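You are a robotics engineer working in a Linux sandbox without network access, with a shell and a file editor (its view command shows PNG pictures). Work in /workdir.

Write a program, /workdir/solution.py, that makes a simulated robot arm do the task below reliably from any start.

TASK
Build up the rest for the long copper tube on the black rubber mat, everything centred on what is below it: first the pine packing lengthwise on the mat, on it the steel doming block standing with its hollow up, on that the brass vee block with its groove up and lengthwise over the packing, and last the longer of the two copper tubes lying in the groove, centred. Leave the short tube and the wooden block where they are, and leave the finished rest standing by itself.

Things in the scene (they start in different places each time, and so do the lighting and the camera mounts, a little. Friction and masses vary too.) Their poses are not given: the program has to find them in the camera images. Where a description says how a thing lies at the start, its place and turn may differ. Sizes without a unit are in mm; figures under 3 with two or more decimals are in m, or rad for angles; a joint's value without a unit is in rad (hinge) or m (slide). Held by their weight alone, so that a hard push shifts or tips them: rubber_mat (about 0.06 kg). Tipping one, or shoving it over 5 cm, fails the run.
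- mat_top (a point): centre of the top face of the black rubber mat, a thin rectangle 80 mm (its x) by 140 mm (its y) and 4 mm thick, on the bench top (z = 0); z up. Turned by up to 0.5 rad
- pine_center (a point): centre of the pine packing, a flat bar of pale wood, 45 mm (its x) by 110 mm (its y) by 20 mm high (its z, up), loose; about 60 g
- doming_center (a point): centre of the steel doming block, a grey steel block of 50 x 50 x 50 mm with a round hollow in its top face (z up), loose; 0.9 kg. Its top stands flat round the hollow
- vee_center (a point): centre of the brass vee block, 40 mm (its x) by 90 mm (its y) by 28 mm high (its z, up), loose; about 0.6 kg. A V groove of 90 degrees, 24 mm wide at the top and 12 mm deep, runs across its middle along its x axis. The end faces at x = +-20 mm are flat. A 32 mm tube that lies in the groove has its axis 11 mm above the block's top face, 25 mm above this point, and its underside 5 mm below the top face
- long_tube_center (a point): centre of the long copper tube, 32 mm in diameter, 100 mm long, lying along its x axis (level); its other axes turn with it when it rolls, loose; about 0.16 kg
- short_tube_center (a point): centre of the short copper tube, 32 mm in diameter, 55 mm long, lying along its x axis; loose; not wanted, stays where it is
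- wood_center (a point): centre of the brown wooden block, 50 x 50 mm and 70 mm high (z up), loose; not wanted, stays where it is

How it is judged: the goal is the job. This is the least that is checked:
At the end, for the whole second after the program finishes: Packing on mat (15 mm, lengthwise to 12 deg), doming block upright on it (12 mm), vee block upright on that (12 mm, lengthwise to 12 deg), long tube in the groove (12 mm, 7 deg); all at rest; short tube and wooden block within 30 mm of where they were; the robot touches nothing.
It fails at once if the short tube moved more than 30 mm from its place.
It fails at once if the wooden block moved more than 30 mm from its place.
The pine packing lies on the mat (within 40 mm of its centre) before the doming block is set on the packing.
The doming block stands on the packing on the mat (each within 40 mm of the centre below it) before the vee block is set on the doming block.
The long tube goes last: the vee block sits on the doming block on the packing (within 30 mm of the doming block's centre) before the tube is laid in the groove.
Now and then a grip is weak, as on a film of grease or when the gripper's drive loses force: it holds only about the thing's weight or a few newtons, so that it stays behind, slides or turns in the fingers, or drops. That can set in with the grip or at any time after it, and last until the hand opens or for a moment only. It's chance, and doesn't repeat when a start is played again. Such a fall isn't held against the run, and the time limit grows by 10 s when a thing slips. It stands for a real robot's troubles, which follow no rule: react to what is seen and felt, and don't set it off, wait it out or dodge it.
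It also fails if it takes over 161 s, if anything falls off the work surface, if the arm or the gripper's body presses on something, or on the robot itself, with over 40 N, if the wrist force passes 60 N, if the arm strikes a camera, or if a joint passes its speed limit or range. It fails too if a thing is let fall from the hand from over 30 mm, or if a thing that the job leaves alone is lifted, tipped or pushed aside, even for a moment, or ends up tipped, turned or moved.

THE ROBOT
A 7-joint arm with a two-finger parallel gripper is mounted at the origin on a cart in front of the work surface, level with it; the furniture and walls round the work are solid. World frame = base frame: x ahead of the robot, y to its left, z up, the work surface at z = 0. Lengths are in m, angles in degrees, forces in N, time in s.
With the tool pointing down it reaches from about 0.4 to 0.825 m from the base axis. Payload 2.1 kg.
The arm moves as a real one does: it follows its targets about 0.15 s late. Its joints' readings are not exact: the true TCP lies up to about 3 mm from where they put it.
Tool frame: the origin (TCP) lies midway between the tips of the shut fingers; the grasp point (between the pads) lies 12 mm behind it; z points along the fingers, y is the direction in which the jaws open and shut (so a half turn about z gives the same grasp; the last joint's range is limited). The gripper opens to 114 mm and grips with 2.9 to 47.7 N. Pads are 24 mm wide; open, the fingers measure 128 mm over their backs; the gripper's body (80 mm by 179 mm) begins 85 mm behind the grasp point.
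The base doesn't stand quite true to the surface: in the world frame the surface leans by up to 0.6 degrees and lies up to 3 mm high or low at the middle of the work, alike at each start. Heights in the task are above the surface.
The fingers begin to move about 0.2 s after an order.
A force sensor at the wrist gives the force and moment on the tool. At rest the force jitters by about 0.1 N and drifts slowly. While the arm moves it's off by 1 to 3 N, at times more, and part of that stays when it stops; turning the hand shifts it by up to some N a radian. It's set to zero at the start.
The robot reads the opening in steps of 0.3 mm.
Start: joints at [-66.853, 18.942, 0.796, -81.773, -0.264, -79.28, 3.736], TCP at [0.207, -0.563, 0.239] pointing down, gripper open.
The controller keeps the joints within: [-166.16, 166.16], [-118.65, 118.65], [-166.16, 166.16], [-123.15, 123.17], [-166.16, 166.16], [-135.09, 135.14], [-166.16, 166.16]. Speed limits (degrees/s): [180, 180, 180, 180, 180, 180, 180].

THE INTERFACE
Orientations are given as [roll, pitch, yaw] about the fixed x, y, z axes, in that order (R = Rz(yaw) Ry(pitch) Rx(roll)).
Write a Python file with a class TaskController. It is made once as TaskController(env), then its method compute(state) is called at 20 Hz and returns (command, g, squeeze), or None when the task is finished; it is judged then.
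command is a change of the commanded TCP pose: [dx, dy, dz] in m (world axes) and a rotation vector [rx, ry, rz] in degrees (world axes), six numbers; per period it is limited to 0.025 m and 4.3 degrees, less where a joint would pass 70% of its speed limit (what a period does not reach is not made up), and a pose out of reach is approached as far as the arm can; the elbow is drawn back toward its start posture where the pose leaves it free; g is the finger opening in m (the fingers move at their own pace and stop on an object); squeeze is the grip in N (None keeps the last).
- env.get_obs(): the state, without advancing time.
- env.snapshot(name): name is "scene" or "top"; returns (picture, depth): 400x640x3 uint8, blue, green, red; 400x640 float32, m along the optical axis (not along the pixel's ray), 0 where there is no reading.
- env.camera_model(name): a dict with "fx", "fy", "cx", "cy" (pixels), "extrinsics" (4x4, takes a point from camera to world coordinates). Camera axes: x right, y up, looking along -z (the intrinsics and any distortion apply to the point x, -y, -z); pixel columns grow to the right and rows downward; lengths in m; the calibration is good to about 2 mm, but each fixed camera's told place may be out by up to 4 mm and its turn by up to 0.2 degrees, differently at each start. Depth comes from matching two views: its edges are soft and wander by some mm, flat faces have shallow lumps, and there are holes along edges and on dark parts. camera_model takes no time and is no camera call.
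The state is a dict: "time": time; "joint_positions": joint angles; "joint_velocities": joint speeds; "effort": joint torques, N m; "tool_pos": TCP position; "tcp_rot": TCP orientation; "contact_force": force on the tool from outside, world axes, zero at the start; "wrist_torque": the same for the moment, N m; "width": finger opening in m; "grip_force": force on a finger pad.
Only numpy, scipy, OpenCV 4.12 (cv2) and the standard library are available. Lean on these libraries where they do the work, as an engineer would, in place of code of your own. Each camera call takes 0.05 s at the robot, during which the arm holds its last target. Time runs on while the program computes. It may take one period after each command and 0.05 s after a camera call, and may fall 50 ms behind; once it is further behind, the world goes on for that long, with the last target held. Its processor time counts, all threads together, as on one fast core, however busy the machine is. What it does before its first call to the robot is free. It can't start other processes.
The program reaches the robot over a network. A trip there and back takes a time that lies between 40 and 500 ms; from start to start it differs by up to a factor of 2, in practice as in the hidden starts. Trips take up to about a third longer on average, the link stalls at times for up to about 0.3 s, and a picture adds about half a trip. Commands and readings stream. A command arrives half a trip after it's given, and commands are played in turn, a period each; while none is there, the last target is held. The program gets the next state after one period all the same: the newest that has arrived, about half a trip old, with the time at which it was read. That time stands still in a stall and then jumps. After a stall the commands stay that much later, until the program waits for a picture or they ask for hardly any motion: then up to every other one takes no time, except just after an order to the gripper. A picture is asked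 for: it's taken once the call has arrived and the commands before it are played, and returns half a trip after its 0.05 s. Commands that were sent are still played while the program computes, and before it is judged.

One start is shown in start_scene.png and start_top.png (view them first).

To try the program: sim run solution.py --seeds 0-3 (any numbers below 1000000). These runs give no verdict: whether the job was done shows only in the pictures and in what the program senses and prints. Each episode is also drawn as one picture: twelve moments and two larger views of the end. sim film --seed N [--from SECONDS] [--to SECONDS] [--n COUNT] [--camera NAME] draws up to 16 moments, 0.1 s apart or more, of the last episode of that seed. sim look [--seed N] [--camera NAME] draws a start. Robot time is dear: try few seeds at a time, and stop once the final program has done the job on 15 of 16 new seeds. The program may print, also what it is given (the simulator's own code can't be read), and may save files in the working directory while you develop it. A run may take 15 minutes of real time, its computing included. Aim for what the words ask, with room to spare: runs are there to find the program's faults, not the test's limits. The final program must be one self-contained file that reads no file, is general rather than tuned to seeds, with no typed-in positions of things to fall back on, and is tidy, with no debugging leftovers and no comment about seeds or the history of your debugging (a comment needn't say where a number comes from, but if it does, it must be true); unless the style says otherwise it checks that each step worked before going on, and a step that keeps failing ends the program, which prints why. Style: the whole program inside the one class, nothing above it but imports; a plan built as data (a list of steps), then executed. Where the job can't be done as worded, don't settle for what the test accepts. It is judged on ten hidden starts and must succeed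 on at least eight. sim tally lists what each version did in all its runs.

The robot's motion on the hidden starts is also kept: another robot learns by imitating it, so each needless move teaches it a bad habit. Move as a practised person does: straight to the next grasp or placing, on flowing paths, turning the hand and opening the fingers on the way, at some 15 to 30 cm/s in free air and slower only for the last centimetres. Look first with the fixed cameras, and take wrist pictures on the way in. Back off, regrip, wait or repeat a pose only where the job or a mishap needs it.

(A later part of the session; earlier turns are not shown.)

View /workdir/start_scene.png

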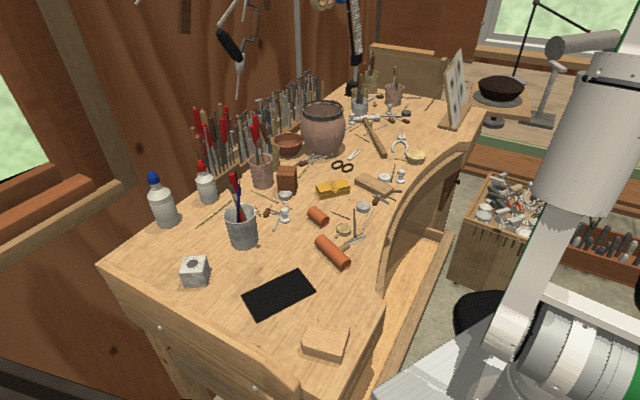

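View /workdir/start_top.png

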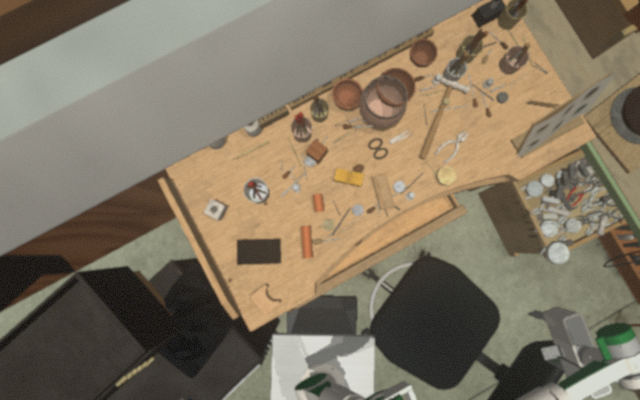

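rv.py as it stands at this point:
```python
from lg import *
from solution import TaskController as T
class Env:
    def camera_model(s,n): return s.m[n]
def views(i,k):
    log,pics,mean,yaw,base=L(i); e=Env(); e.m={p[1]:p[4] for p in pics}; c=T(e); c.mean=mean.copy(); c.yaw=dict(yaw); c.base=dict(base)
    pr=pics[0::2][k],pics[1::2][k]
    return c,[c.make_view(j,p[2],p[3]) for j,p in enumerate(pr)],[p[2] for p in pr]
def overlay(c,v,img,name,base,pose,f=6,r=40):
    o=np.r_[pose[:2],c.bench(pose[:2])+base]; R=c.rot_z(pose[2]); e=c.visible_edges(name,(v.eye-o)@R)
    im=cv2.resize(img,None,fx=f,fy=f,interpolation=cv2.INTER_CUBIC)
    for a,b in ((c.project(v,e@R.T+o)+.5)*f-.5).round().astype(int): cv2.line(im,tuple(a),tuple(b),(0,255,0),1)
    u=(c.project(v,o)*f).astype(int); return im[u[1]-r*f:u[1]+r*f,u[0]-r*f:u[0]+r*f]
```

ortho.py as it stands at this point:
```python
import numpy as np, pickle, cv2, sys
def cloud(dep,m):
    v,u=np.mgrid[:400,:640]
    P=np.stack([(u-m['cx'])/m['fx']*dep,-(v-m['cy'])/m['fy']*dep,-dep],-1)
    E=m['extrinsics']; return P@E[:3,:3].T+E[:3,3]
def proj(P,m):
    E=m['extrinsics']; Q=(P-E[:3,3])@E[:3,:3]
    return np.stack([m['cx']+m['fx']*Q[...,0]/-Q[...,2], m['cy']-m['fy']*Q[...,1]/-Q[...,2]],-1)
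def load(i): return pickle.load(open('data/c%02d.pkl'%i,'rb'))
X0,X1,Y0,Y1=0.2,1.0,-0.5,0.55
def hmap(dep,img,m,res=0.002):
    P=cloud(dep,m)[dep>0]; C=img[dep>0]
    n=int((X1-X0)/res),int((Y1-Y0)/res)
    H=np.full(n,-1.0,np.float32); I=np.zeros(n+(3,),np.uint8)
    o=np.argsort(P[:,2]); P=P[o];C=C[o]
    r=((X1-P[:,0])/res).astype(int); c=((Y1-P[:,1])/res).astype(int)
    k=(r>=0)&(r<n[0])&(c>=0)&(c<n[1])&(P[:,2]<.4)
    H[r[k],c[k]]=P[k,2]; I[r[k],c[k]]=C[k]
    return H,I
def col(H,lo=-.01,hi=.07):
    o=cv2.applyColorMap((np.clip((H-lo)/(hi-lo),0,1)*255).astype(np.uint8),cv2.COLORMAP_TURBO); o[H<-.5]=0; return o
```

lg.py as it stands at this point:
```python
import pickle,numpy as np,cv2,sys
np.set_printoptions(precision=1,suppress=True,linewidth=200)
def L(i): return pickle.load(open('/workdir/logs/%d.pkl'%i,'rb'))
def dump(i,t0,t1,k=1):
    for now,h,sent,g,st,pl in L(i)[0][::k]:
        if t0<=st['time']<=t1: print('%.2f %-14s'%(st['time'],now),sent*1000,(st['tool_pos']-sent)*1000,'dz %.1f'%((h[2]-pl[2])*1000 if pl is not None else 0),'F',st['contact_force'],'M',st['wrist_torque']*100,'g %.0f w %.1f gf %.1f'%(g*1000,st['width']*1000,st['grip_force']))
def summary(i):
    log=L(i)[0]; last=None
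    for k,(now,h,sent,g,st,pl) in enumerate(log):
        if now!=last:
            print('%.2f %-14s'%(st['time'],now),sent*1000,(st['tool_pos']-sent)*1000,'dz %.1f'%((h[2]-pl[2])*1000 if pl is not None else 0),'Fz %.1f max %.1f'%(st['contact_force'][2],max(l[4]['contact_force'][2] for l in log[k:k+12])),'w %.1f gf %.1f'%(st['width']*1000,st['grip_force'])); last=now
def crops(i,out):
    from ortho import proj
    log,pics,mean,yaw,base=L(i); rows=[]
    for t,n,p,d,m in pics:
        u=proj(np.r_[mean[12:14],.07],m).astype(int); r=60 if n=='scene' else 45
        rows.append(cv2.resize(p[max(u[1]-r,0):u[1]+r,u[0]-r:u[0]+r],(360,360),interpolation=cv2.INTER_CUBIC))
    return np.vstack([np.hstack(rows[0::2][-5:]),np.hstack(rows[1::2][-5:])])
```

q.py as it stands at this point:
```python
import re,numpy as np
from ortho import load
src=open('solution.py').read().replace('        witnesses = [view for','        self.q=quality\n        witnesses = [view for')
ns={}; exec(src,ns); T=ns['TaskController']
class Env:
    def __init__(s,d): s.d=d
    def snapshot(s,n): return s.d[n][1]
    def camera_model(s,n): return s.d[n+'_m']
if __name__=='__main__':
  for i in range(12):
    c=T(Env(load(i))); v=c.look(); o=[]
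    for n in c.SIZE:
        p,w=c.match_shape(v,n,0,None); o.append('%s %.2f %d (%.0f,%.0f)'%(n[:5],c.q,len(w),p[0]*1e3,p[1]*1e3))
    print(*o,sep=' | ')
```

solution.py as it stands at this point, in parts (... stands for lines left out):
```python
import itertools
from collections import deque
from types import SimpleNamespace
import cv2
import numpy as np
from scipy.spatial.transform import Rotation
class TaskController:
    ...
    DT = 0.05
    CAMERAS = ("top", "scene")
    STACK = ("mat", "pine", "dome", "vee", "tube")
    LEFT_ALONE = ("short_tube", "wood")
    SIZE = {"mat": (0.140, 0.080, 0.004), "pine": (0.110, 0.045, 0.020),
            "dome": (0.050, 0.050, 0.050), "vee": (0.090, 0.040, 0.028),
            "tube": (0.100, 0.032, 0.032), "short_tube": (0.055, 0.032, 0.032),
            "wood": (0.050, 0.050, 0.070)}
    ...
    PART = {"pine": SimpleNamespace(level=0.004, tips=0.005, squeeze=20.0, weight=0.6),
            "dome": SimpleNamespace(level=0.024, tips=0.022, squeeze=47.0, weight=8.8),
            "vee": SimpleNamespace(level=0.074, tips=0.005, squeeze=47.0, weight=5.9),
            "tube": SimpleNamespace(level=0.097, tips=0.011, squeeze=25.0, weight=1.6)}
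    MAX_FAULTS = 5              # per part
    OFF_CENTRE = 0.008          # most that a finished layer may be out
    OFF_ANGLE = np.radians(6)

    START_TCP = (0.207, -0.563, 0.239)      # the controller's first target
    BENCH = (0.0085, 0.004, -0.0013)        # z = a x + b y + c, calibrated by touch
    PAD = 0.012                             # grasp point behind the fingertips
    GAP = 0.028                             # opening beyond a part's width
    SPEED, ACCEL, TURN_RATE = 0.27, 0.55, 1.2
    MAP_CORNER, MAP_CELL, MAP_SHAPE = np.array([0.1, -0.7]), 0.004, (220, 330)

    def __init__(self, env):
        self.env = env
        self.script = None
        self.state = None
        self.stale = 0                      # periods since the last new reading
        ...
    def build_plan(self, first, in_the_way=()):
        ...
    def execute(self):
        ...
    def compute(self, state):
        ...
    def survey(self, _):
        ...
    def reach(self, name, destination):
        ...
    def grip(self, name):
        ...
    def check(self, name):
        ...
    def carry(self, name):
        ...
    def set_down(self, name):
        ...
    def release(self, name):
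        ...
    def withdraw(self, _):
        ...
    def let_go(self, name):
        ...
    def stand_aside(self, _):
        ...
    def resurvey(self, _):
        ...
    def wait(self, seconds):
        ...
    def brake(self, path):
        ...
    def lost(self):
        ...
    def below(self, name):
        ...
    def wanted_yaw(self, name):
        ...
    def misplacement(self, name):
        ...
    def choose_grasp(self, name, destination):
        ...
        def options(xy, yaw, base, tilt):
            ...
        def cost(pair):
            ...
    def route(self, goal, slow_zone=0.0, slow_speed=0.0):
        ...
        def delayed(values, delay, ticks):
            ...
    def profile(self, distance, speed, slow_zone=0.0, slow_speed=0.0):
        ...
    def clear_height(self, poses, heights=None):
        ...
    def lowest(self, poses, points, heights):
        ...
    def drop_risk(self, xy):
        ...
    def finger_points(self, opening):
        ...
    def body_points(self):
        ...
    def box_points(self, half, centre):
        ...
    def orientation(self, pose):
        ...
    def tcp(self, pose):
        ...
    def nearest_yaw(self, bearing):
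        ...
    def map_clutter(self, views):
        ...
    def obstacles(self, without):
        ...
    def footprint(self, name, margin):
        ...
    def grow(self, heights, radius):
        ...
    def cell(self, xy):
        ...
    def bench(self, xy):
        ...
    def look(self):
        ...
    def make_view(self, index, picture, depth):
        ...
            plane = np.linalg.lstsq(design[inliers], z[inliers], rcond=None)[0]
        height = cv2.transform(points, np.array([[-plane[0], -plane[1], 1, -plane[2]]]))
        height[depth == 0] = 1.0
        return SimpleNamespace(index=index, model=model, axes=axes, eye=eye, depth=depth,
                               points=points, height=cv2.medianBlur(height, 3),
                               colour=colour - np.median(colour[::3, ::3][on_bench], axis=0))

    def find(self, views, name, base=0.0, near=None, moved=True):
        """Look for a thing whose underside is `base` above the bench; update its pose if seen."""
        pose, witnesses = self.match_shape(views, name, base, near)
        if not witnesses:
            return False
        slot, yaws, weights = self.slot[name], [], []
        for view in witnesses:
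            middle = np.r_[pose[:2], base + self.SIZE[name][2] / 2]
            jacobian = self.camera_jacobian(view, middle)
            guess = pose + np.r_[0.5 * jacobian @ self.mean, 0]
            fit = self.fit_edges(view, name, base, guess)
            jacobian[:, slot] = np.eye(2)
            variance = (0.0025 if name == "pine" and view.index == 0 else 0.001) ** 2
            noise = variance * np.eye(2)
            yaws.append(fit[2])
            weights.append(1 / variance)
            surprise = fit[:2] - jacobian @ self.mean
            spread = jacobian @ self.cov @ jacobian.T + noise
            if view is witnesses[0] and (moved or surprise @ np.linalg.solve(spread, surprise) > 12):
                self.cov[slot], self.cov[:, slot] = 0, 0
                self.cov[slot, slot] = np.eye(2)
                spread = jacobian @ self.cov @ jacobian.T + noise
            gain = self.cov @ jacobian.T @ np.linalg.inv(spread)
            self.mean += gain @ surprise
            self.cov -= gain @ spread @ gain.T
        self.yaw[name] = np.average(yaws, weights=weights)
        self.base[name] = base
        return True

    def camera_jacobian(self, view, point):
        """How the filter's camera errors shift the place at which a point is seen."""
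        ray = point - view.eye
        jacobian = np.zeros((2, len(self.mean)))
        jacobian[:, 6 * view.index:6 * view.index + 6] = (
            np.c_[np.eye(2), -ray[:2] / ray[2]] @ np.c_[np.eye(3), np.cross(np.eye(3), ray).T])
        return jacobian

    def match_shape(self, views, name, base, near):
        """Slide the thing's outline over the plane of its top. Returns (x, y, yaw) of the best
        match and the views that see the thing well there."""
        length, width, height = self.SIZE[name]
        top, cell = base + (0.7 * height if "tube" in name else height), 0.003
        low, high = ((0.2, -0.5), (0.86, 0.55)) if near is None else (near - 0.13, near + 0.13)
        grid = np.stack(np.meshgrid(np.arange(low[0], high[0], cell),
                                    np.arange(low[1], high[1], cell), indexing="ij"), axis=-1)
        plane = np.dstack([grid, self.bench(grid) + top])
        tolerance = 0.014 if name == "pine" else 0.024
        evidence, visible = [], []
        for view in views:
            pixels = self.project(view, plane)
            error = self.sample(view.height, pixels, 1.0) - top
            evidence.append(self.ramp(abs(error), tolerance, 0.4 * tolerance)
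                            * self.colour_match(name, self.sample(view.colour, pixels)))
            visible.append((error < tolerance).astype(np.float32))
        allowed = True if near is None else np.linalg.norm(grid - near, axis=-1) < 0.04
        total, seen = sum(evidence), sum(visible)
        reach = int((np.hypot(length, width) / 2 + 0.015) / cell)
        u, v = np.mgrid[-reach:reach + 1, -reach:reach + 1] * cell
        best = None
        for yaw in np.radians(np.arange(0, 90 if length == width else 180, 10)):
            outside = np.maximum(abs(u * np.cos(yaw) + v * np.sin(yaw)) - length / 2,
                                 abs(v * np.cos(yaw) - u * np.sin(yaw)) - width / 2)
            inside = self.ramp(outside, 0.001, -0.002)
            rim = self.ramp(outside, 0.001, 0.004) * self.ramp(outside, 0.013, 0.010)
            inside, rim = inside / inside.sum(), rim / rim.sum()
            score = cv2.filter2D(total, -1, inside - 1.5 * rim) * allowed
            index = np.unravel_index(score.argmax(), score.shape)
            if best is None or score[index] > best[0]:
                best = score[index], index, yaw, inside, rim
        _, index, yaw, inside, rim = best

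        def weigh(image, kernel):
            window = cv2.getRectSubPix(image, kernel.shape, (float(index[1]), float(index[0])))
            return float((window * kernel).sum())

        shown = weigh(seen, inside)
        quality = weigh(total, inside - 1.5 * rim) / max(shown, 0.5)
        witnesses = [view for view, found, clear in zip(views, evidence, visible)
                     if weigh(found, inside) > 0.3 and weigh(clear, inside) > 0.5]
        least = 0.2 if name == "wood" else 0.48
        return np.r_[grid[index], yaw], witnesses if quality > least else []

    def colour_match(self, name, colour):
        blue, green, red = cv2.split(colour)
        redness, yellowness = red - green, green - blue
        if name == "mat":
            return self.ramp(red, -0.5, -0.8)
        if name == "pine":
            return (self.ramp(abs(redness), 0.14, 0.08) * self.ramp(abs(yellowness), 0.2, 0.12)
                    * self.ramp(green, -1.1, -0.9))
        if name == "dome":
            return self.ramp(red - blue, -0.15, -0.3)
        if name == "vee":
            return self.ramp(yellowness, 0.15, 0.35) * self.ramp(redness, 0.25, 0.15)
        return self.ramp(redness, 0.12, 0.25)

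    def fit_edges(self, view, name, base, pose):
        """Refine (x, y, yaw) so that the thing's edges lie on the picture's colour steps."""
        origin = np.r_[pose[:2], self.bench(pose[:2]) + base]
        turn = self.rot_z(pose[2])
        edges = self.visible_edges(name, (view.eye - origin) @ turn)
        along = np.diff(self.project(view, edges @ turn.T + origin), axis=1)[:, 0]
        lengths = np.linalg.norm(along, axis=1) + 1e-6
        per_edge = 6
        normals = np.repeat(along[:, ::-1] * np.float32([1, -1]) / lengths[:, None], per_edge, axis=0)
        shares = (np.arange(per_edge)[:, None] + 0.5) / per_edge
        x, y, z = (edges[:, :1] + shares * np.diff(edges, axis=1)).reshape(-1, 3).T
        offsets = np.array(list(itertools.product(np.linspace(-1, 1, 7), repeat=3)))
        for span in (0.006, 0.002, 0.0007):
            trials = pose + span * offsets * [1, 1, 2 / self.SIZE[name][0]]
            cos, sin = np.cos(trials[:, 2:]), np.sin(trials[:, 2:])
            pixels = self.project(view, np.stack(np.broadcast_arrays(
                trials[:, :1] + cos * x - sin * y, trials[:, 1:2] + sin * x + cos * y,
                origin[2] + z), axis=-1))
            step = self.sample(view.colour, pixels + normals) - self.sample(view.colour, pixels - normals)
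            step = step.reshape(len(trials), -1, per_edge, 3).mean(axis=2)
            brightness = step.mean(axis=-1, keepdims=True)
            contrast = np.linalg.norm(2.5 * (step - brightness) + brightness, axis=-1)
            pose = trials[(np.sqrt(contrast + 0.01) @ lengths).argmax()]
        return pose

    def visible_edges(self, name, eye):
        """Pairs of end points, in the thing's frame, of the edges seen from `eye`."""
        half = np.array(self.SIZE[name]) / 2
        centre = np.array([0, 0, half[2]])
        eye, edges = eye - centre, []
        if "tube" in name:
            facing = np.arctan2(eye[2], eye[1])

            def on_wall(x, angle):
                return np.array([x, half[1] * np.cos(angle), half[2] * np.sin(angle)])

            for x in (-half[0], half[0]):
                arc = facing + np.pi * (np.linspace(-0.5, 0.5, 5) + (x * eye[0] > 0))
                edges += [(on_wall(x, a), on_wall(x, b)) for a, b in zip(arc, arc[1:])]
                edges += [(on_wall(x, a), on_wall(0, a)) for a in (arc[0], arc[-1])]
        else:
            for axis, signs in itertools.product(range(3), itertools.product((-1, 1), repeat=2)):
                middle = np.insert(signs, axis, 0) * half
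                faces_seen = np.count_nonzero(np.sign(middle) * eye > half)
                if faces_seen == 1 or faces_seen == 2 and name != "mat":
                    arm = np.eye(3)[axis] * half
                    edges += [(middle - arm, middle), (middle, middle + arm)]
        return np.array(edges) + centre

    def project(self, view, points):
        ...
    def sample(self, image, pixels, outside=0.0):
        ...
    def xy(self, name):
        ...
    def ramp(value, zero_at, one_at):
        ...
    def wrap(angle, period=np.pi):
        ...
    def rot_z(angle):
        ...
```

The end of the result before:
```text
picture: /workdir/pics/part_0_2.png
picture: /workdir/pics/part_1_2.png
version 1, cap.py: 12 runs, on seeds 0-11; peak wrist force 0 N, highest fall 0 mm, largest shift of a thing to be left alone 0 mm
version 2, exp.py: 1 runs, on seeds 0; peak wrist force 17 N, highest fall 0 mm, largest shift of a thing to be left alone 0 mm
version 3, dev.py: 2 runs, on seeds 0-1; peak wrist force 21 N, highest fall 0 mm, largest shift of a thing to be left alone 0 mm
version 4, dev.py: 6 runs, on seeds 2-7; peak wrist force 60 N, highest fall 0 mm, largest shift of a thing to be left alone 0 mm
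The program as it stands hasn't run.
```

```bash
cd /workdir; cat solution.py tail.py > dev.py; cat >> dev.py <<'E'
    def resurvey(s,n):
        yield from s.wait(.2); s.look(); s.plan=[]
E
sim run dev.py --seeds 2; python3 - <<'E'
from rv import *
import os
i=len(os.listdir('logs'))-1; summary(i); row=[]
for k,n,b in((0,'pine',0),(0,'mat',0),(1,'pine',.004),(2,'dome',0)):
  c,vs,ims=views(i,k); r=[]
  for v,im in zip(vs,ims):
    p,w=c.match_shape(vs,n,b,None if k==0 else c.xy(n)); q=c.fit_edges(v,n,b,p); print(n,len(w),p[:2]*1000,q[:2]*1000,np.degrees([p[2],q[2]]))
    r.append(overlay(c,v,im,n,b,q,6,36))
  row.append(np.vstack(r))
cv2.imwrite('pics/a.png',np.hstack(row))
E
```

View /workdir/pics/a.png

View /workdir/pics/part_0_2.png

```text
seed 2: ran (16.27 s, 0.6 s of it while the program computed)
  peaks (forces smoothed over 0.04 s; joint_speed as a share of its limit): {'wrist_N': 9.35, 'joint_speed': 0.5}
  printed:
    pine: 6.0 mm and 10.4 deg from its place
    12.8 s: check pine: it is out of place
    14.3 s: the rest is built.
    log 7 cam [-0.7, 0.6, 1.1, 0.5, 0.3, 0.4, -4.2, 3.3, -4.1, 1.4, 2.1, 0.0]
seed 2 drawn, picture: /workdir/pics/film_22_2.png
1 run
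0.00 reach pine     [ 207. -563.  239.] [ 4.   3.1 -2.6] dz 226.5 Fz 0.0 max 0.2 w 113.7 gf 0.0
5.12 grip pine      [636.    6.6   9.1] [0.6 1.2 8. ] dz -3.3 Fz -0.4 max 0.2 w 73.1 gf 0.0
5.77 carry pine     [636.    6.6   9.1] [-1.1 -0.1 -1.3] dz -3.3 Fz -0.3 max -0.3 w 45.0 gf 20.0
8.22 set_down pine  [451.7 227.8  22.6] [ 4.7 -1.8 31.9] dz 10.1 Fz -1.0 max -0.7 w 45.0 gf 20.0
9.36 release pine   [451.7 227.8  11.5] [ 0.5 -0.3 -0.7] dz -0.9 Fz 5.9 max 9.6 w 45.0 gf 20.0
9.62 reach dome     [451.7 227.8  11.5] [ 0.5 -0.3 -0.8] dz -37.9 Fz 8.6 max 8.6 w 45.0 gf 20.0
12.07 grip dome      [497.7  58.9  25.2] [ 1.1  0.3 13. ] dz -24.3 Fz -0.3 max 3.4 w 78.1 gf 0.0
12.85 let_go pine    [497.7  58.9  25.2] [-2.1 -0.9 -0.4] dz -24.3 Fz 2.0 max 3.4 w 50.0 gf 46.7
14.11 resurvey pine  [497.7  58.9  68.2] [  0.4  -0.1 -12.8] dz 18.7 Fz 0.4 max 0.9 w 78.1 gf 0.0
pine 2 [629.  13.] [633.2   7. ] [110.  111.6]
pine 2 [629.  13.] [627.4  11.5] [110.  110.9]
mat 2 [446. 229.] [453.3 227. ] [70.  66.9]
mat 2 [446. 229.] [445.1 230.3] [70.  66.6]
pine 2 [448.1 229.5] [453.4 226.2] [80.  70.9]
pine 2 [448.1 229.5] [446.1 230.2] [80.  70.9]
dome 1 [481.6  67.4] [477.8  72.6] [30.  20.3]
dome 1 [481.6  67.4] [490.3  62.8] [30.  34.6]
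```

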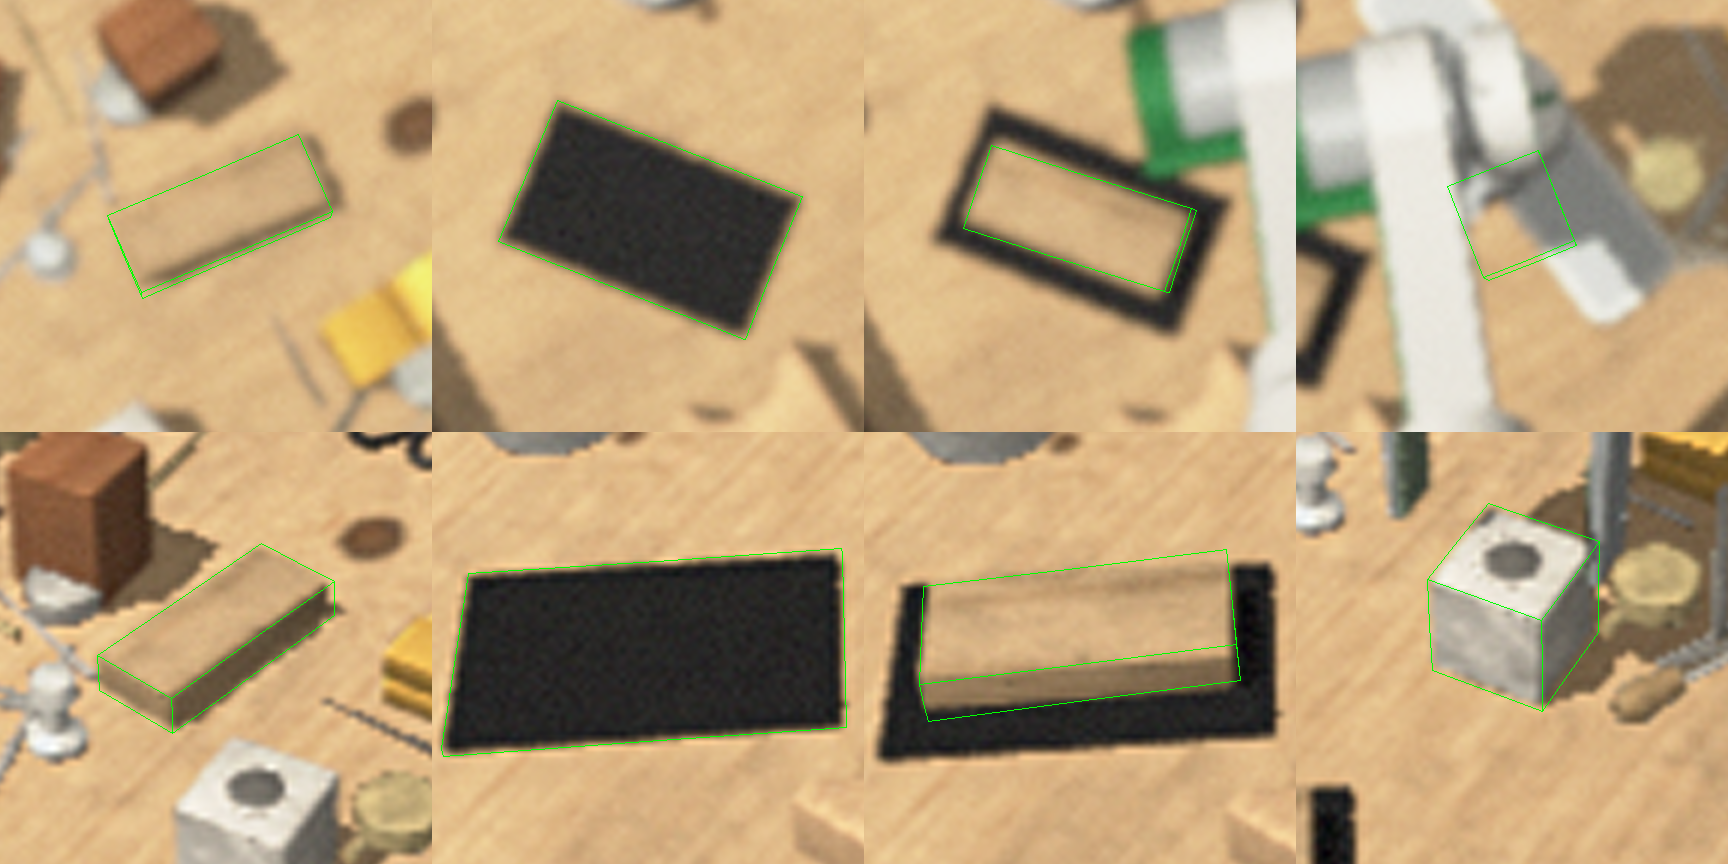

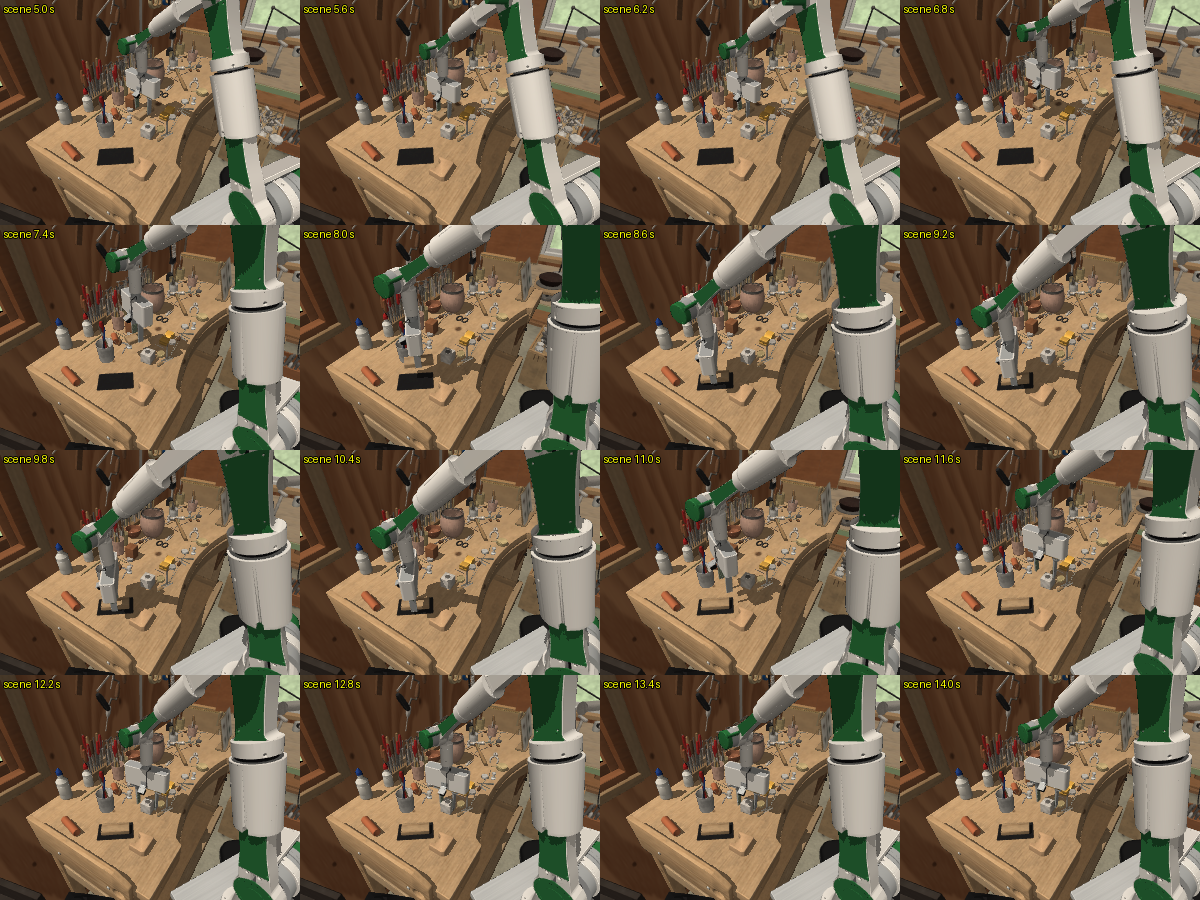

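```bash
cd /workdir; python3 - <<'E'
s=open('solution.py').read()
a=s.index('    def find(self'); b=s.index('    def colour_match')
s=s[:a]+'''    def find(self, views, name, base=0.0, near=None, moved=True):
        """Look for a thing whose underside is `base` above the bench; update its pose if seen."""
        pose, witnesses = self.match_shape(views, name, base, near)
        if not witnesses:
            return False
        # The mat comes first, while the cameras still disagree too much to be fitted together.
        if name != "mat":
            pose = self.fit_edges(witnesses, name, base, pose, self.WIDE_FIT)
        fits = [self.fit_edges([view], name, base, pose,
                               self.WIDE_FIT if name == "mat" else self.NARROW_FIT)
                for view in witnesses]
        # From above, the pine hardly differs from the bench.
        variances = np.square([0.0025 if name == "pine" and view.index == 0 else 0.001
                               for view in witnesses])
        slot, middle = self.slot[name], np.r_[pose[:2], base + self.SIZE[name][2] / 2]
        jacobian = np.vstack([self.camera_jacobian(view, middle) for view in witnesses])
        jacobian[:, slot] = np.tile(np.eye(2), (len(fits), 1))
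        noise = np.diag(np.repeat(variances, 2))
        surprise = np.concatenate([fit[:2] - self.mean[slot] for fit in fits])
        spread = jacobian @ self.cov @ jacobian.T + noise
        if moved or surprise @ np.linalg.solve(spread, surprise) > 16:
            self.cov[slot], self.cov[:, slot] = 0, 0
            self.cov[slot, slot] = np.eye(2)
            spread = jacobian @ self.cov @ jacobian.T + noise
        gain = self.cov @ jacobian.T @ np.linalg.inv(spread)
        self.mean += gain @ surprise
        self.cov -= gain @ spread @ gain.T
        self.yaw[name] = np.average([fit[2] for fit in fits], weights=1 / variances)
        self.base[name] = base
        return True

    def camera_jacobian(self, view, point):
        """How the filter's camera errors shift the place at which a point is seen."""
        ray = point - view.eye
        jacobian = np.zeros((2, len(self.mean)))
        jacobian[:, 6 * view.index:6 * view.index + 6] = (
            np.c_[np.eye(2), -ray[:2] / ray[2]] @ np.c_[np.eye(3), np.cross(np.eye(3), ray).T])
        return jacobian

    def camera_shift(self, view, xy, z):
        return np.r_[self.camera_jacobian(view, np.r_[xy, z]) @ self.mean, 0]

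    def match_shape(self, views, name, base, near):
        """Slide the thing's outline over the plane of its top, within 4 cm of `near` or all over
        the bench. Returns (x, y, yaw) of the best match and the views that see it well."""
        length, width, height = self.SIZE[name]
        top, cell = base + (0.7 * height if "tube" in name else height), 0.003
        low, high = np.array([(0.2, -0.5), (0.88, 0.55)] if near is None else (near - 0.13, near + 0.13))
        grid = np.stack(np.meshgrid(np.arange(low[0], high[0], cell),
                                    np.arange(low[1], high[1], cell), indexing="ij"), axis=-1)
        plane = np.dstack([grid, self.bench(grid) + top])
        tolerance = 0.014 if name == "pine" else 0.024
        evidence, visible = [], []
        for view in views:
            pixels = self.project(view, plane + self.camera_shift(view, (low + high) / 2, top))
            error = self.sample(view.height, pixels, 1.0) - top
            evidence.append(self.ramp(abs(error), tolerance, 0.4 * tolerance)
                            * self.colour_match(name, self.sample(view.colour, pixels)))
            visible.append((error < tolerance).astype(np.float32))
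        if near is None:
            allowed = np.linalg.norm(grid, axis=-1) < 0.825
        else:
            allowed = np.linalg.norm(grid - near, axis=-1) < 0.04
        total = sum(evidence)
        reach = int((np.hypot(length, width) / 2 + 0.015) / cell)
        u, v = np.mgrid[-reach:reach + 1, -reach:reach + 1] * cell
        best = None
        for yaw in np.radians(np.arange(0, 90 if length == width else 180, 10)):
            outside = np.maximum(abs(u * np.cos(yaw) + v * np.sin(yaw)) - length / 2,
                                 abs(v * np.cos(yaw) - u * np.sin(yaw)) - width / 2)
            inside = self.ramp(outside, 0.001, -0.002)
            rim = self.ramp(outside, 0.001, 0.004) * self.ramp(outside, 0.013, 0.010)
            inside, rim = inside / inside.sum(), rim / rim.sum()
            score = cv2.filter2D(total, -1, inside - rim) * allowed
            index = np.unravel_index(score.argmax(), score.shape)
            if best is None or score[index] > best[0]:
                best = score[index], index, yaw, inside
        score, index, yaw, inside = best

        def share(image):
            window = cv2.getRectSubPix(image, inside.shape, (float(index[1]), float(index[0])))
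            return (window * inside).sum()

        quality = score / max(share(sum(visible)), 0.5)
        witnesses = [view for view, found, clear in zip(views, evidence, visible)
                     if share(found) > 0.3 and share(clear) > 0.5]
        least = 0.3 if name == "wood" else 0.48
        return np.r_[grid[index], yaw], witnesses if quality > least else []

'''+s[b:]
a=s.index('    def fit_edges(self'); b=s.index('    def visible_edges')
s=s[:a]+'''    def fit_edges(self, views, name, base, pose, stages):
        """Refine (x, y, yaw) so that the thing's edges lie on the pictures' colour steps."""
        scorers = [self.edge_scorer(view, name, base, pose) for view in views]
        for shift, turn, count in stages:
            offsets = np.array(list(itertools.product(np.linspace(-1, 1, count), repeat=3)))
            trials = pose + offsets * [shift, shift, turn]
            pose = trials[sum(scorer(trials) for scorer in scorers).argmax()]
        return pose

    def edge_scorer(self, view, name, base, pose):
        """A function that rates trial poses near `pose` by the contrast across the edges."""
        origin = np.r_[pose[:2], self.bench(pose[:2]) + base]
        shift = self.camera_shift(view, pose[:2], base + self.SIZE[name][2] / 2)
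        turn = self.rot_z(pose[2])
        edges = self.visible_edges(name, (view.eye - origin) @ turn)
        along = np.diff(self.project(view, edges @ turn.T + origin), axis=1)[:, 0]
        lengths = np.linalg.norm(along, axis=1) + 1e-6
        per_edge = 6
        normals = np.repeat(along[:, ::-1] * np.float32([1, -1]) / lengths[:, None], per_edge, axis=0)
        shares = (np.arange(per_edge)[:, None] + 0.5) / per_edge
        x, y, z = (edges[:, :1] + shares * np.diff(edges, axis=1)).reshape(-1, 3).T

        def score(trials):
            cos, sin = np.cos(trials[:, 2:]), np.sin(trials[:, 2:])
            pixels = self.project(view, shift + np.stack(np.broadcast_arrays(
                trials[:, :1] + cos * x - sin * y, trials[:, 1:2] + sin * x + cos * y,
                origin[2] + z), axis=-1))
            step = self.sample(view.colour, pixels + normals) - self.sample(view.colour, pixels - normals)
            step = step.reshape(len(trials), -1, per_edge, 3).mean(axis=2)
            brightness = step.mean(axis=-1, keepdims=True)
            contrast = np.linalg.norm(2.5 * (step - brightness) + brightness, axis=-1)
            return np.sqrt(contrast + 0.01) @ lengths

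        return score

'''+s[b:]
s=s.replace('''    MAP_CORNER, MAP_CELL''','''    # Stages of an edge fit: (shift, turn, trials per axis)
    WIDE_FIT = ((0.009, 0.28, 11), (0.002, 0.06, 5), (0.0006, 0.02, 5))
    NARROW_FIT = ((0.002, 0.03, 5), (0.0006, 0.01, 5))
    MAP_CORNER, MAP_CELL''')
open('solution.py','w').write(s)
E
cat > q.py <<'E'
import re,os,time,numpy as np,cv2
from ortho import load
from lg import L
src=open('solution.py').read().replace('        witnesses = [view for','        self.q=quality; self.coarse=np.r_[grid[index],yaw]; self.shown=share(sum(visible))\n        witnesses = [view for')
ns={}; exec(src,ns); T=ns['TaskController']
class Env:
    def __init__(s,d): s.d=d
    def snapshot(s,n): return s.d[n][1]
    def camera_model(s,n): return s.d[n+'_m']
def erase(c,vs,n):
    out=[]
    for v in vs:
        w=type(v)(**vars(v)); w.height=v.height.copy(); w.height[np.linalg.norm(v.points[...,:2]-c.xy(n),axis=-1)<.06]=-.1; out.append(w)
    return out
def mk(i,k):
    pics=L(i)[1]; return {**{p[1]:[None,(p[2],p[3])] for p in pics[2*k:2*k+2]},**{p[1]+'_m':p[4] for p in pics[:2]}}
if __name__=='__main__':
  for i in range(12):
    c=T(Env(load(i))); v=c.look(); o=[]
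    for n in c.SIZE:
        f=c.find(v,n); q=c.q; d=np.linalg.norm(c.coarse[:2]-c.xy(n))*1e3; a=np.degrees(c.coarse[2]-c.yaw.get(n,0)); c.match_shape(erase(c,v,n),n,0,None); o.append('%s %.2f/%.2f(%.1f) %2.0f %3.0f'%(n[:4],q,c.q,c.shown,d,a))
    print(*o,sep=' | ')
  for i in range(len(os.listdir('logs'))):
    log,pics,mean,yaw,base=L(i); c=T(Env(mk(i,0))); v=c.look(); o=[]
    for n in c.SIZE: c.find(v,n)
    for k,n in enumerate(c.PART,1):
        if 2*k>=len(pics): break
        c.env=Env(mk(i,k)); v=c.look(); t=time.process_time(); f=c.find(v,n,c.PART[n].level,c.xy(c.below(n)))
        o.append('%s q%.2f(%.1f) c%2.0f %3.0f off %.1f %.1f'%(n,c.q,c.shown,np.linalg.norm(c.coarse[:2]-c.xy(n))*1e3,np.degrees(c.coarse[2]-c.yaw[n]),np.linalg.norm(c.xy(n)-c.xy(c.below(n)))*1e3,np.degrees(c.wrap(c.yaw[n]-c.wanted_yaw(n),np.pi/2))))
    print(i,*o,sep=' | ')
E
export OMP_NUM_THREADS=1 OPENBLAS_NUM_THREADS=1; python3 q.py
```

```text
mat 0.88/0.14(2.0)  1  -2 | pine 0.71/0.48(2.0)  3  -1 | dome 0.77/0.53(1.7)  4  -2 | vee 0.89/0.00(2.0)  2   2 | tube 0.76/0.46(2.0)  1   1 | shor 0.72/0.65(2.0)  4  -0 | wood 0.33/0.06(1.7)  5  -5
mat 0.91/0.13(2.0)  1   4 | pine 0.72/0.39(2.0)  1   3 | dome 0.70/0.60(1.6)  3  -5 | vee 0.69/0.00(1.9)  6  -0 | tube 0.82/0.49(2.0)  4  -2 | shor 0.81/0.69(2.0)  1   1 | wood 0.45/0.08(1.6) 10   4
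mat 0.90/0.19(1.4)  2   5 | pine 0.82/0.45(2.0)  6   5 | dome 0.72/0.55(1.8)  3  -5 | vee 0.76/0.00(2.0)  5   2 | tube 0.75/0.51(2.0)  3   0 | shor 0.81/0.65(2.0)  2  -2 | wood 0.41/0.08(1.5)  6  -1
mat 0.84/0.15(2.0)  4   3 | pine 0.85/0.46(2.0)  1  -1 | dome 0.76/0.55(1.8)  8   5 | vee 0.80/0.00(2.0)  3  -1 | tube 0.84/0.54(1.9)  3   2 | shor 0.81/0.75(2.0)  2  -3 | wood 0.47/0.08(1.5)  7   4
mat 0.91/0.14(2.0)  2   4 | pine 0.75/0.43(2.0)  3   7 | dome 0.75/0.50(1.8)  6   1 | vee 0.79/0.00(2.0)  2  -4 | tube 0.83/0.49(2.0)  2   2 | shor 0.77/0.73(2.0)  2  -6 | wood 0.69/0.08(1.5)  6   8
mat 0.90/0.13(2.0)  1  -3 | pine 0.72/0.41(2.0)  3   5 | dome 0.79/0.53(1.6)  5  -4 | vee 0.79/0.00(2.0)  4   4 | tube 0.68/0.45(2.0)  4  -2 | shor 0.67/0.59(2.0)  3  -5 | wood 0.51/0.08(1.6)  6   2
mat 0.93/0.15(2.0)  2   2 | pine 0.83/0.39(2.0)  3   2 | dome 0.77/0.37(1.7)  5  -0 | vee 0.79/0.00(2.0)  4   1 | tube 0.75/0.53(2.0)  3  -2 | shor 0.79/0.64(2.0)  4   3 | wood 0.65/0.09(1.5) 11  -2
mat 0.87/0.14(2.0)  2  -4 | pine 0.82/0.45(1.9)  5   4 | dome 0.76/0.46(1.7)  6   2 | vee 0.83/0.00(1.4)  3   3 | tube 0.77/0.51(2.0)  6   2 | shor 0.79/0.62(2.0)  2   3 | wood 0.57/0.10(1.4) 12   4
mat 0.91/0.13(2.0)  1   3 | pine 0.78/0.40(1.7)  6  -1 | dome 0.77/0.44(1.6)  4  -9 | vee 0.87/0.00(2.0)  3   5 | tube 0.75/0.54(2.0)  1  -1 | shor 0.82/0.65(2.0)  3   2 | wood 0.81/0.09(1.5)  4  -0
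mat 0.90/0.13(2.0)  3   0 | pine 0.76/0.41(1.9)  3  -0 | dome 0.76/0.55(1.7) 10  -1 | vee 0.85/0.00(2.0)  4   1 | tube 0.82/0.45(2.0)  2  -1 | shor 0.79/0.72(2.0)  3  -3 | wood 0.29/0.29(1.9) 683   0
mat 0.85/0.18(1.5)  4   4 | pine 0.80/0.39(2.0)  2  -2 | dome 0.77/0.54(1.7)  8   9 | vee 0.78/0.00(2.0)  2   5 | tube 0.81/0.54(2.0)  2   0 | shor 0.79/0.72(2.0)  1  -3 | wood 0.65/0.09(1.5)  7   2
mat 0.93/0.15(1.9)  2  -3 | pine 0.79/0.43(2.0)  6  -2 | dome 0.73/0.57(1.8)  6   1 | vee 0.75/0.00(1.3)  3  -3 | tube 0.78/0.56(1.9)  4   1 | shor 0.80/0.69(2.0)  1  -4 | wood 0.39/0.08(1.4) 10   7
0 | pine q0.86(2.0) c 6  -5 off 4.3 -0.9 | dome q0.76(2.0) c 7  -6 off 2.4 1.2 | vee q0.80(1.9) c 6   2 off 2.5 2.6 | tube q0.91(1.0) c 6   6 off 4.4 -3.8
1 | pine q0.84(2.0) c 3   6 off 1.7 2.0 | dome q0.83(1.9) c 5  -3 off 0.3 -1.5 | vee q0.81(1.8) c 4  -3 off 1.1 -1.0 | tube q0.68(1.1) c 2  -3 off 6.4 -0.4
2 | pine q0.80(2.0) c 0  -4 off 1.3 -0.6 | dome q0.82(1.9) c 6   7 off 1.4 -1.0 | vee q0.72(1.9) c 8   4 off 1.8 1.5 | tube q0.86(1.1) c 6   6 off 0.8 -1.5
3 | pine q0.84(2.0) c 5  -6 off 2.8 -0.4 | dome q0.79(1.9) c 4  -6 off 0.4 0.3 | vee q0.77(1.8) c 6  -4 off 2.7 -1.5 | tube q0.85(1.0) c 0  -4 off 1.2 0.0
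4 | pine q0.85(2.0) c 3   2 off 5.4 -0.0 | dome q0.77(2.0) c 8  -7 off 0.7 -0.9 | vee q0.71(1.9) c 7   2 off 2.7 0.3 | tube q0.81(1.2) c 2   3 off 3.6 -0.9
5 | pine q0.80(2.0) c 3  -2 off 1.1 -1.0 | dome q0.78(1.9) c 5  -2 off 0.9 0.6 | vee q0.74(1.0) c10  -3 off 1.7 0.7 | tube q0.81(1.2) c 2  -1 off 1.4 -1.1
6 | pine q0.86(2.0) c 4  -3 off 0.6 -1.1 | dome q0.80(1.8) c 4   6 off 2.1 0.9 | vee q0.81(1.7) c 4   8 off 2.4 -0.9 | tube q0.87(1.1) c 2  -3 off 2.8 0.5
7 | pine q0.81(2.0) c 4   4 off 1.1 -0.5 | dome q0.00(2.0) c167  -5 off 174.1 -31.1
```

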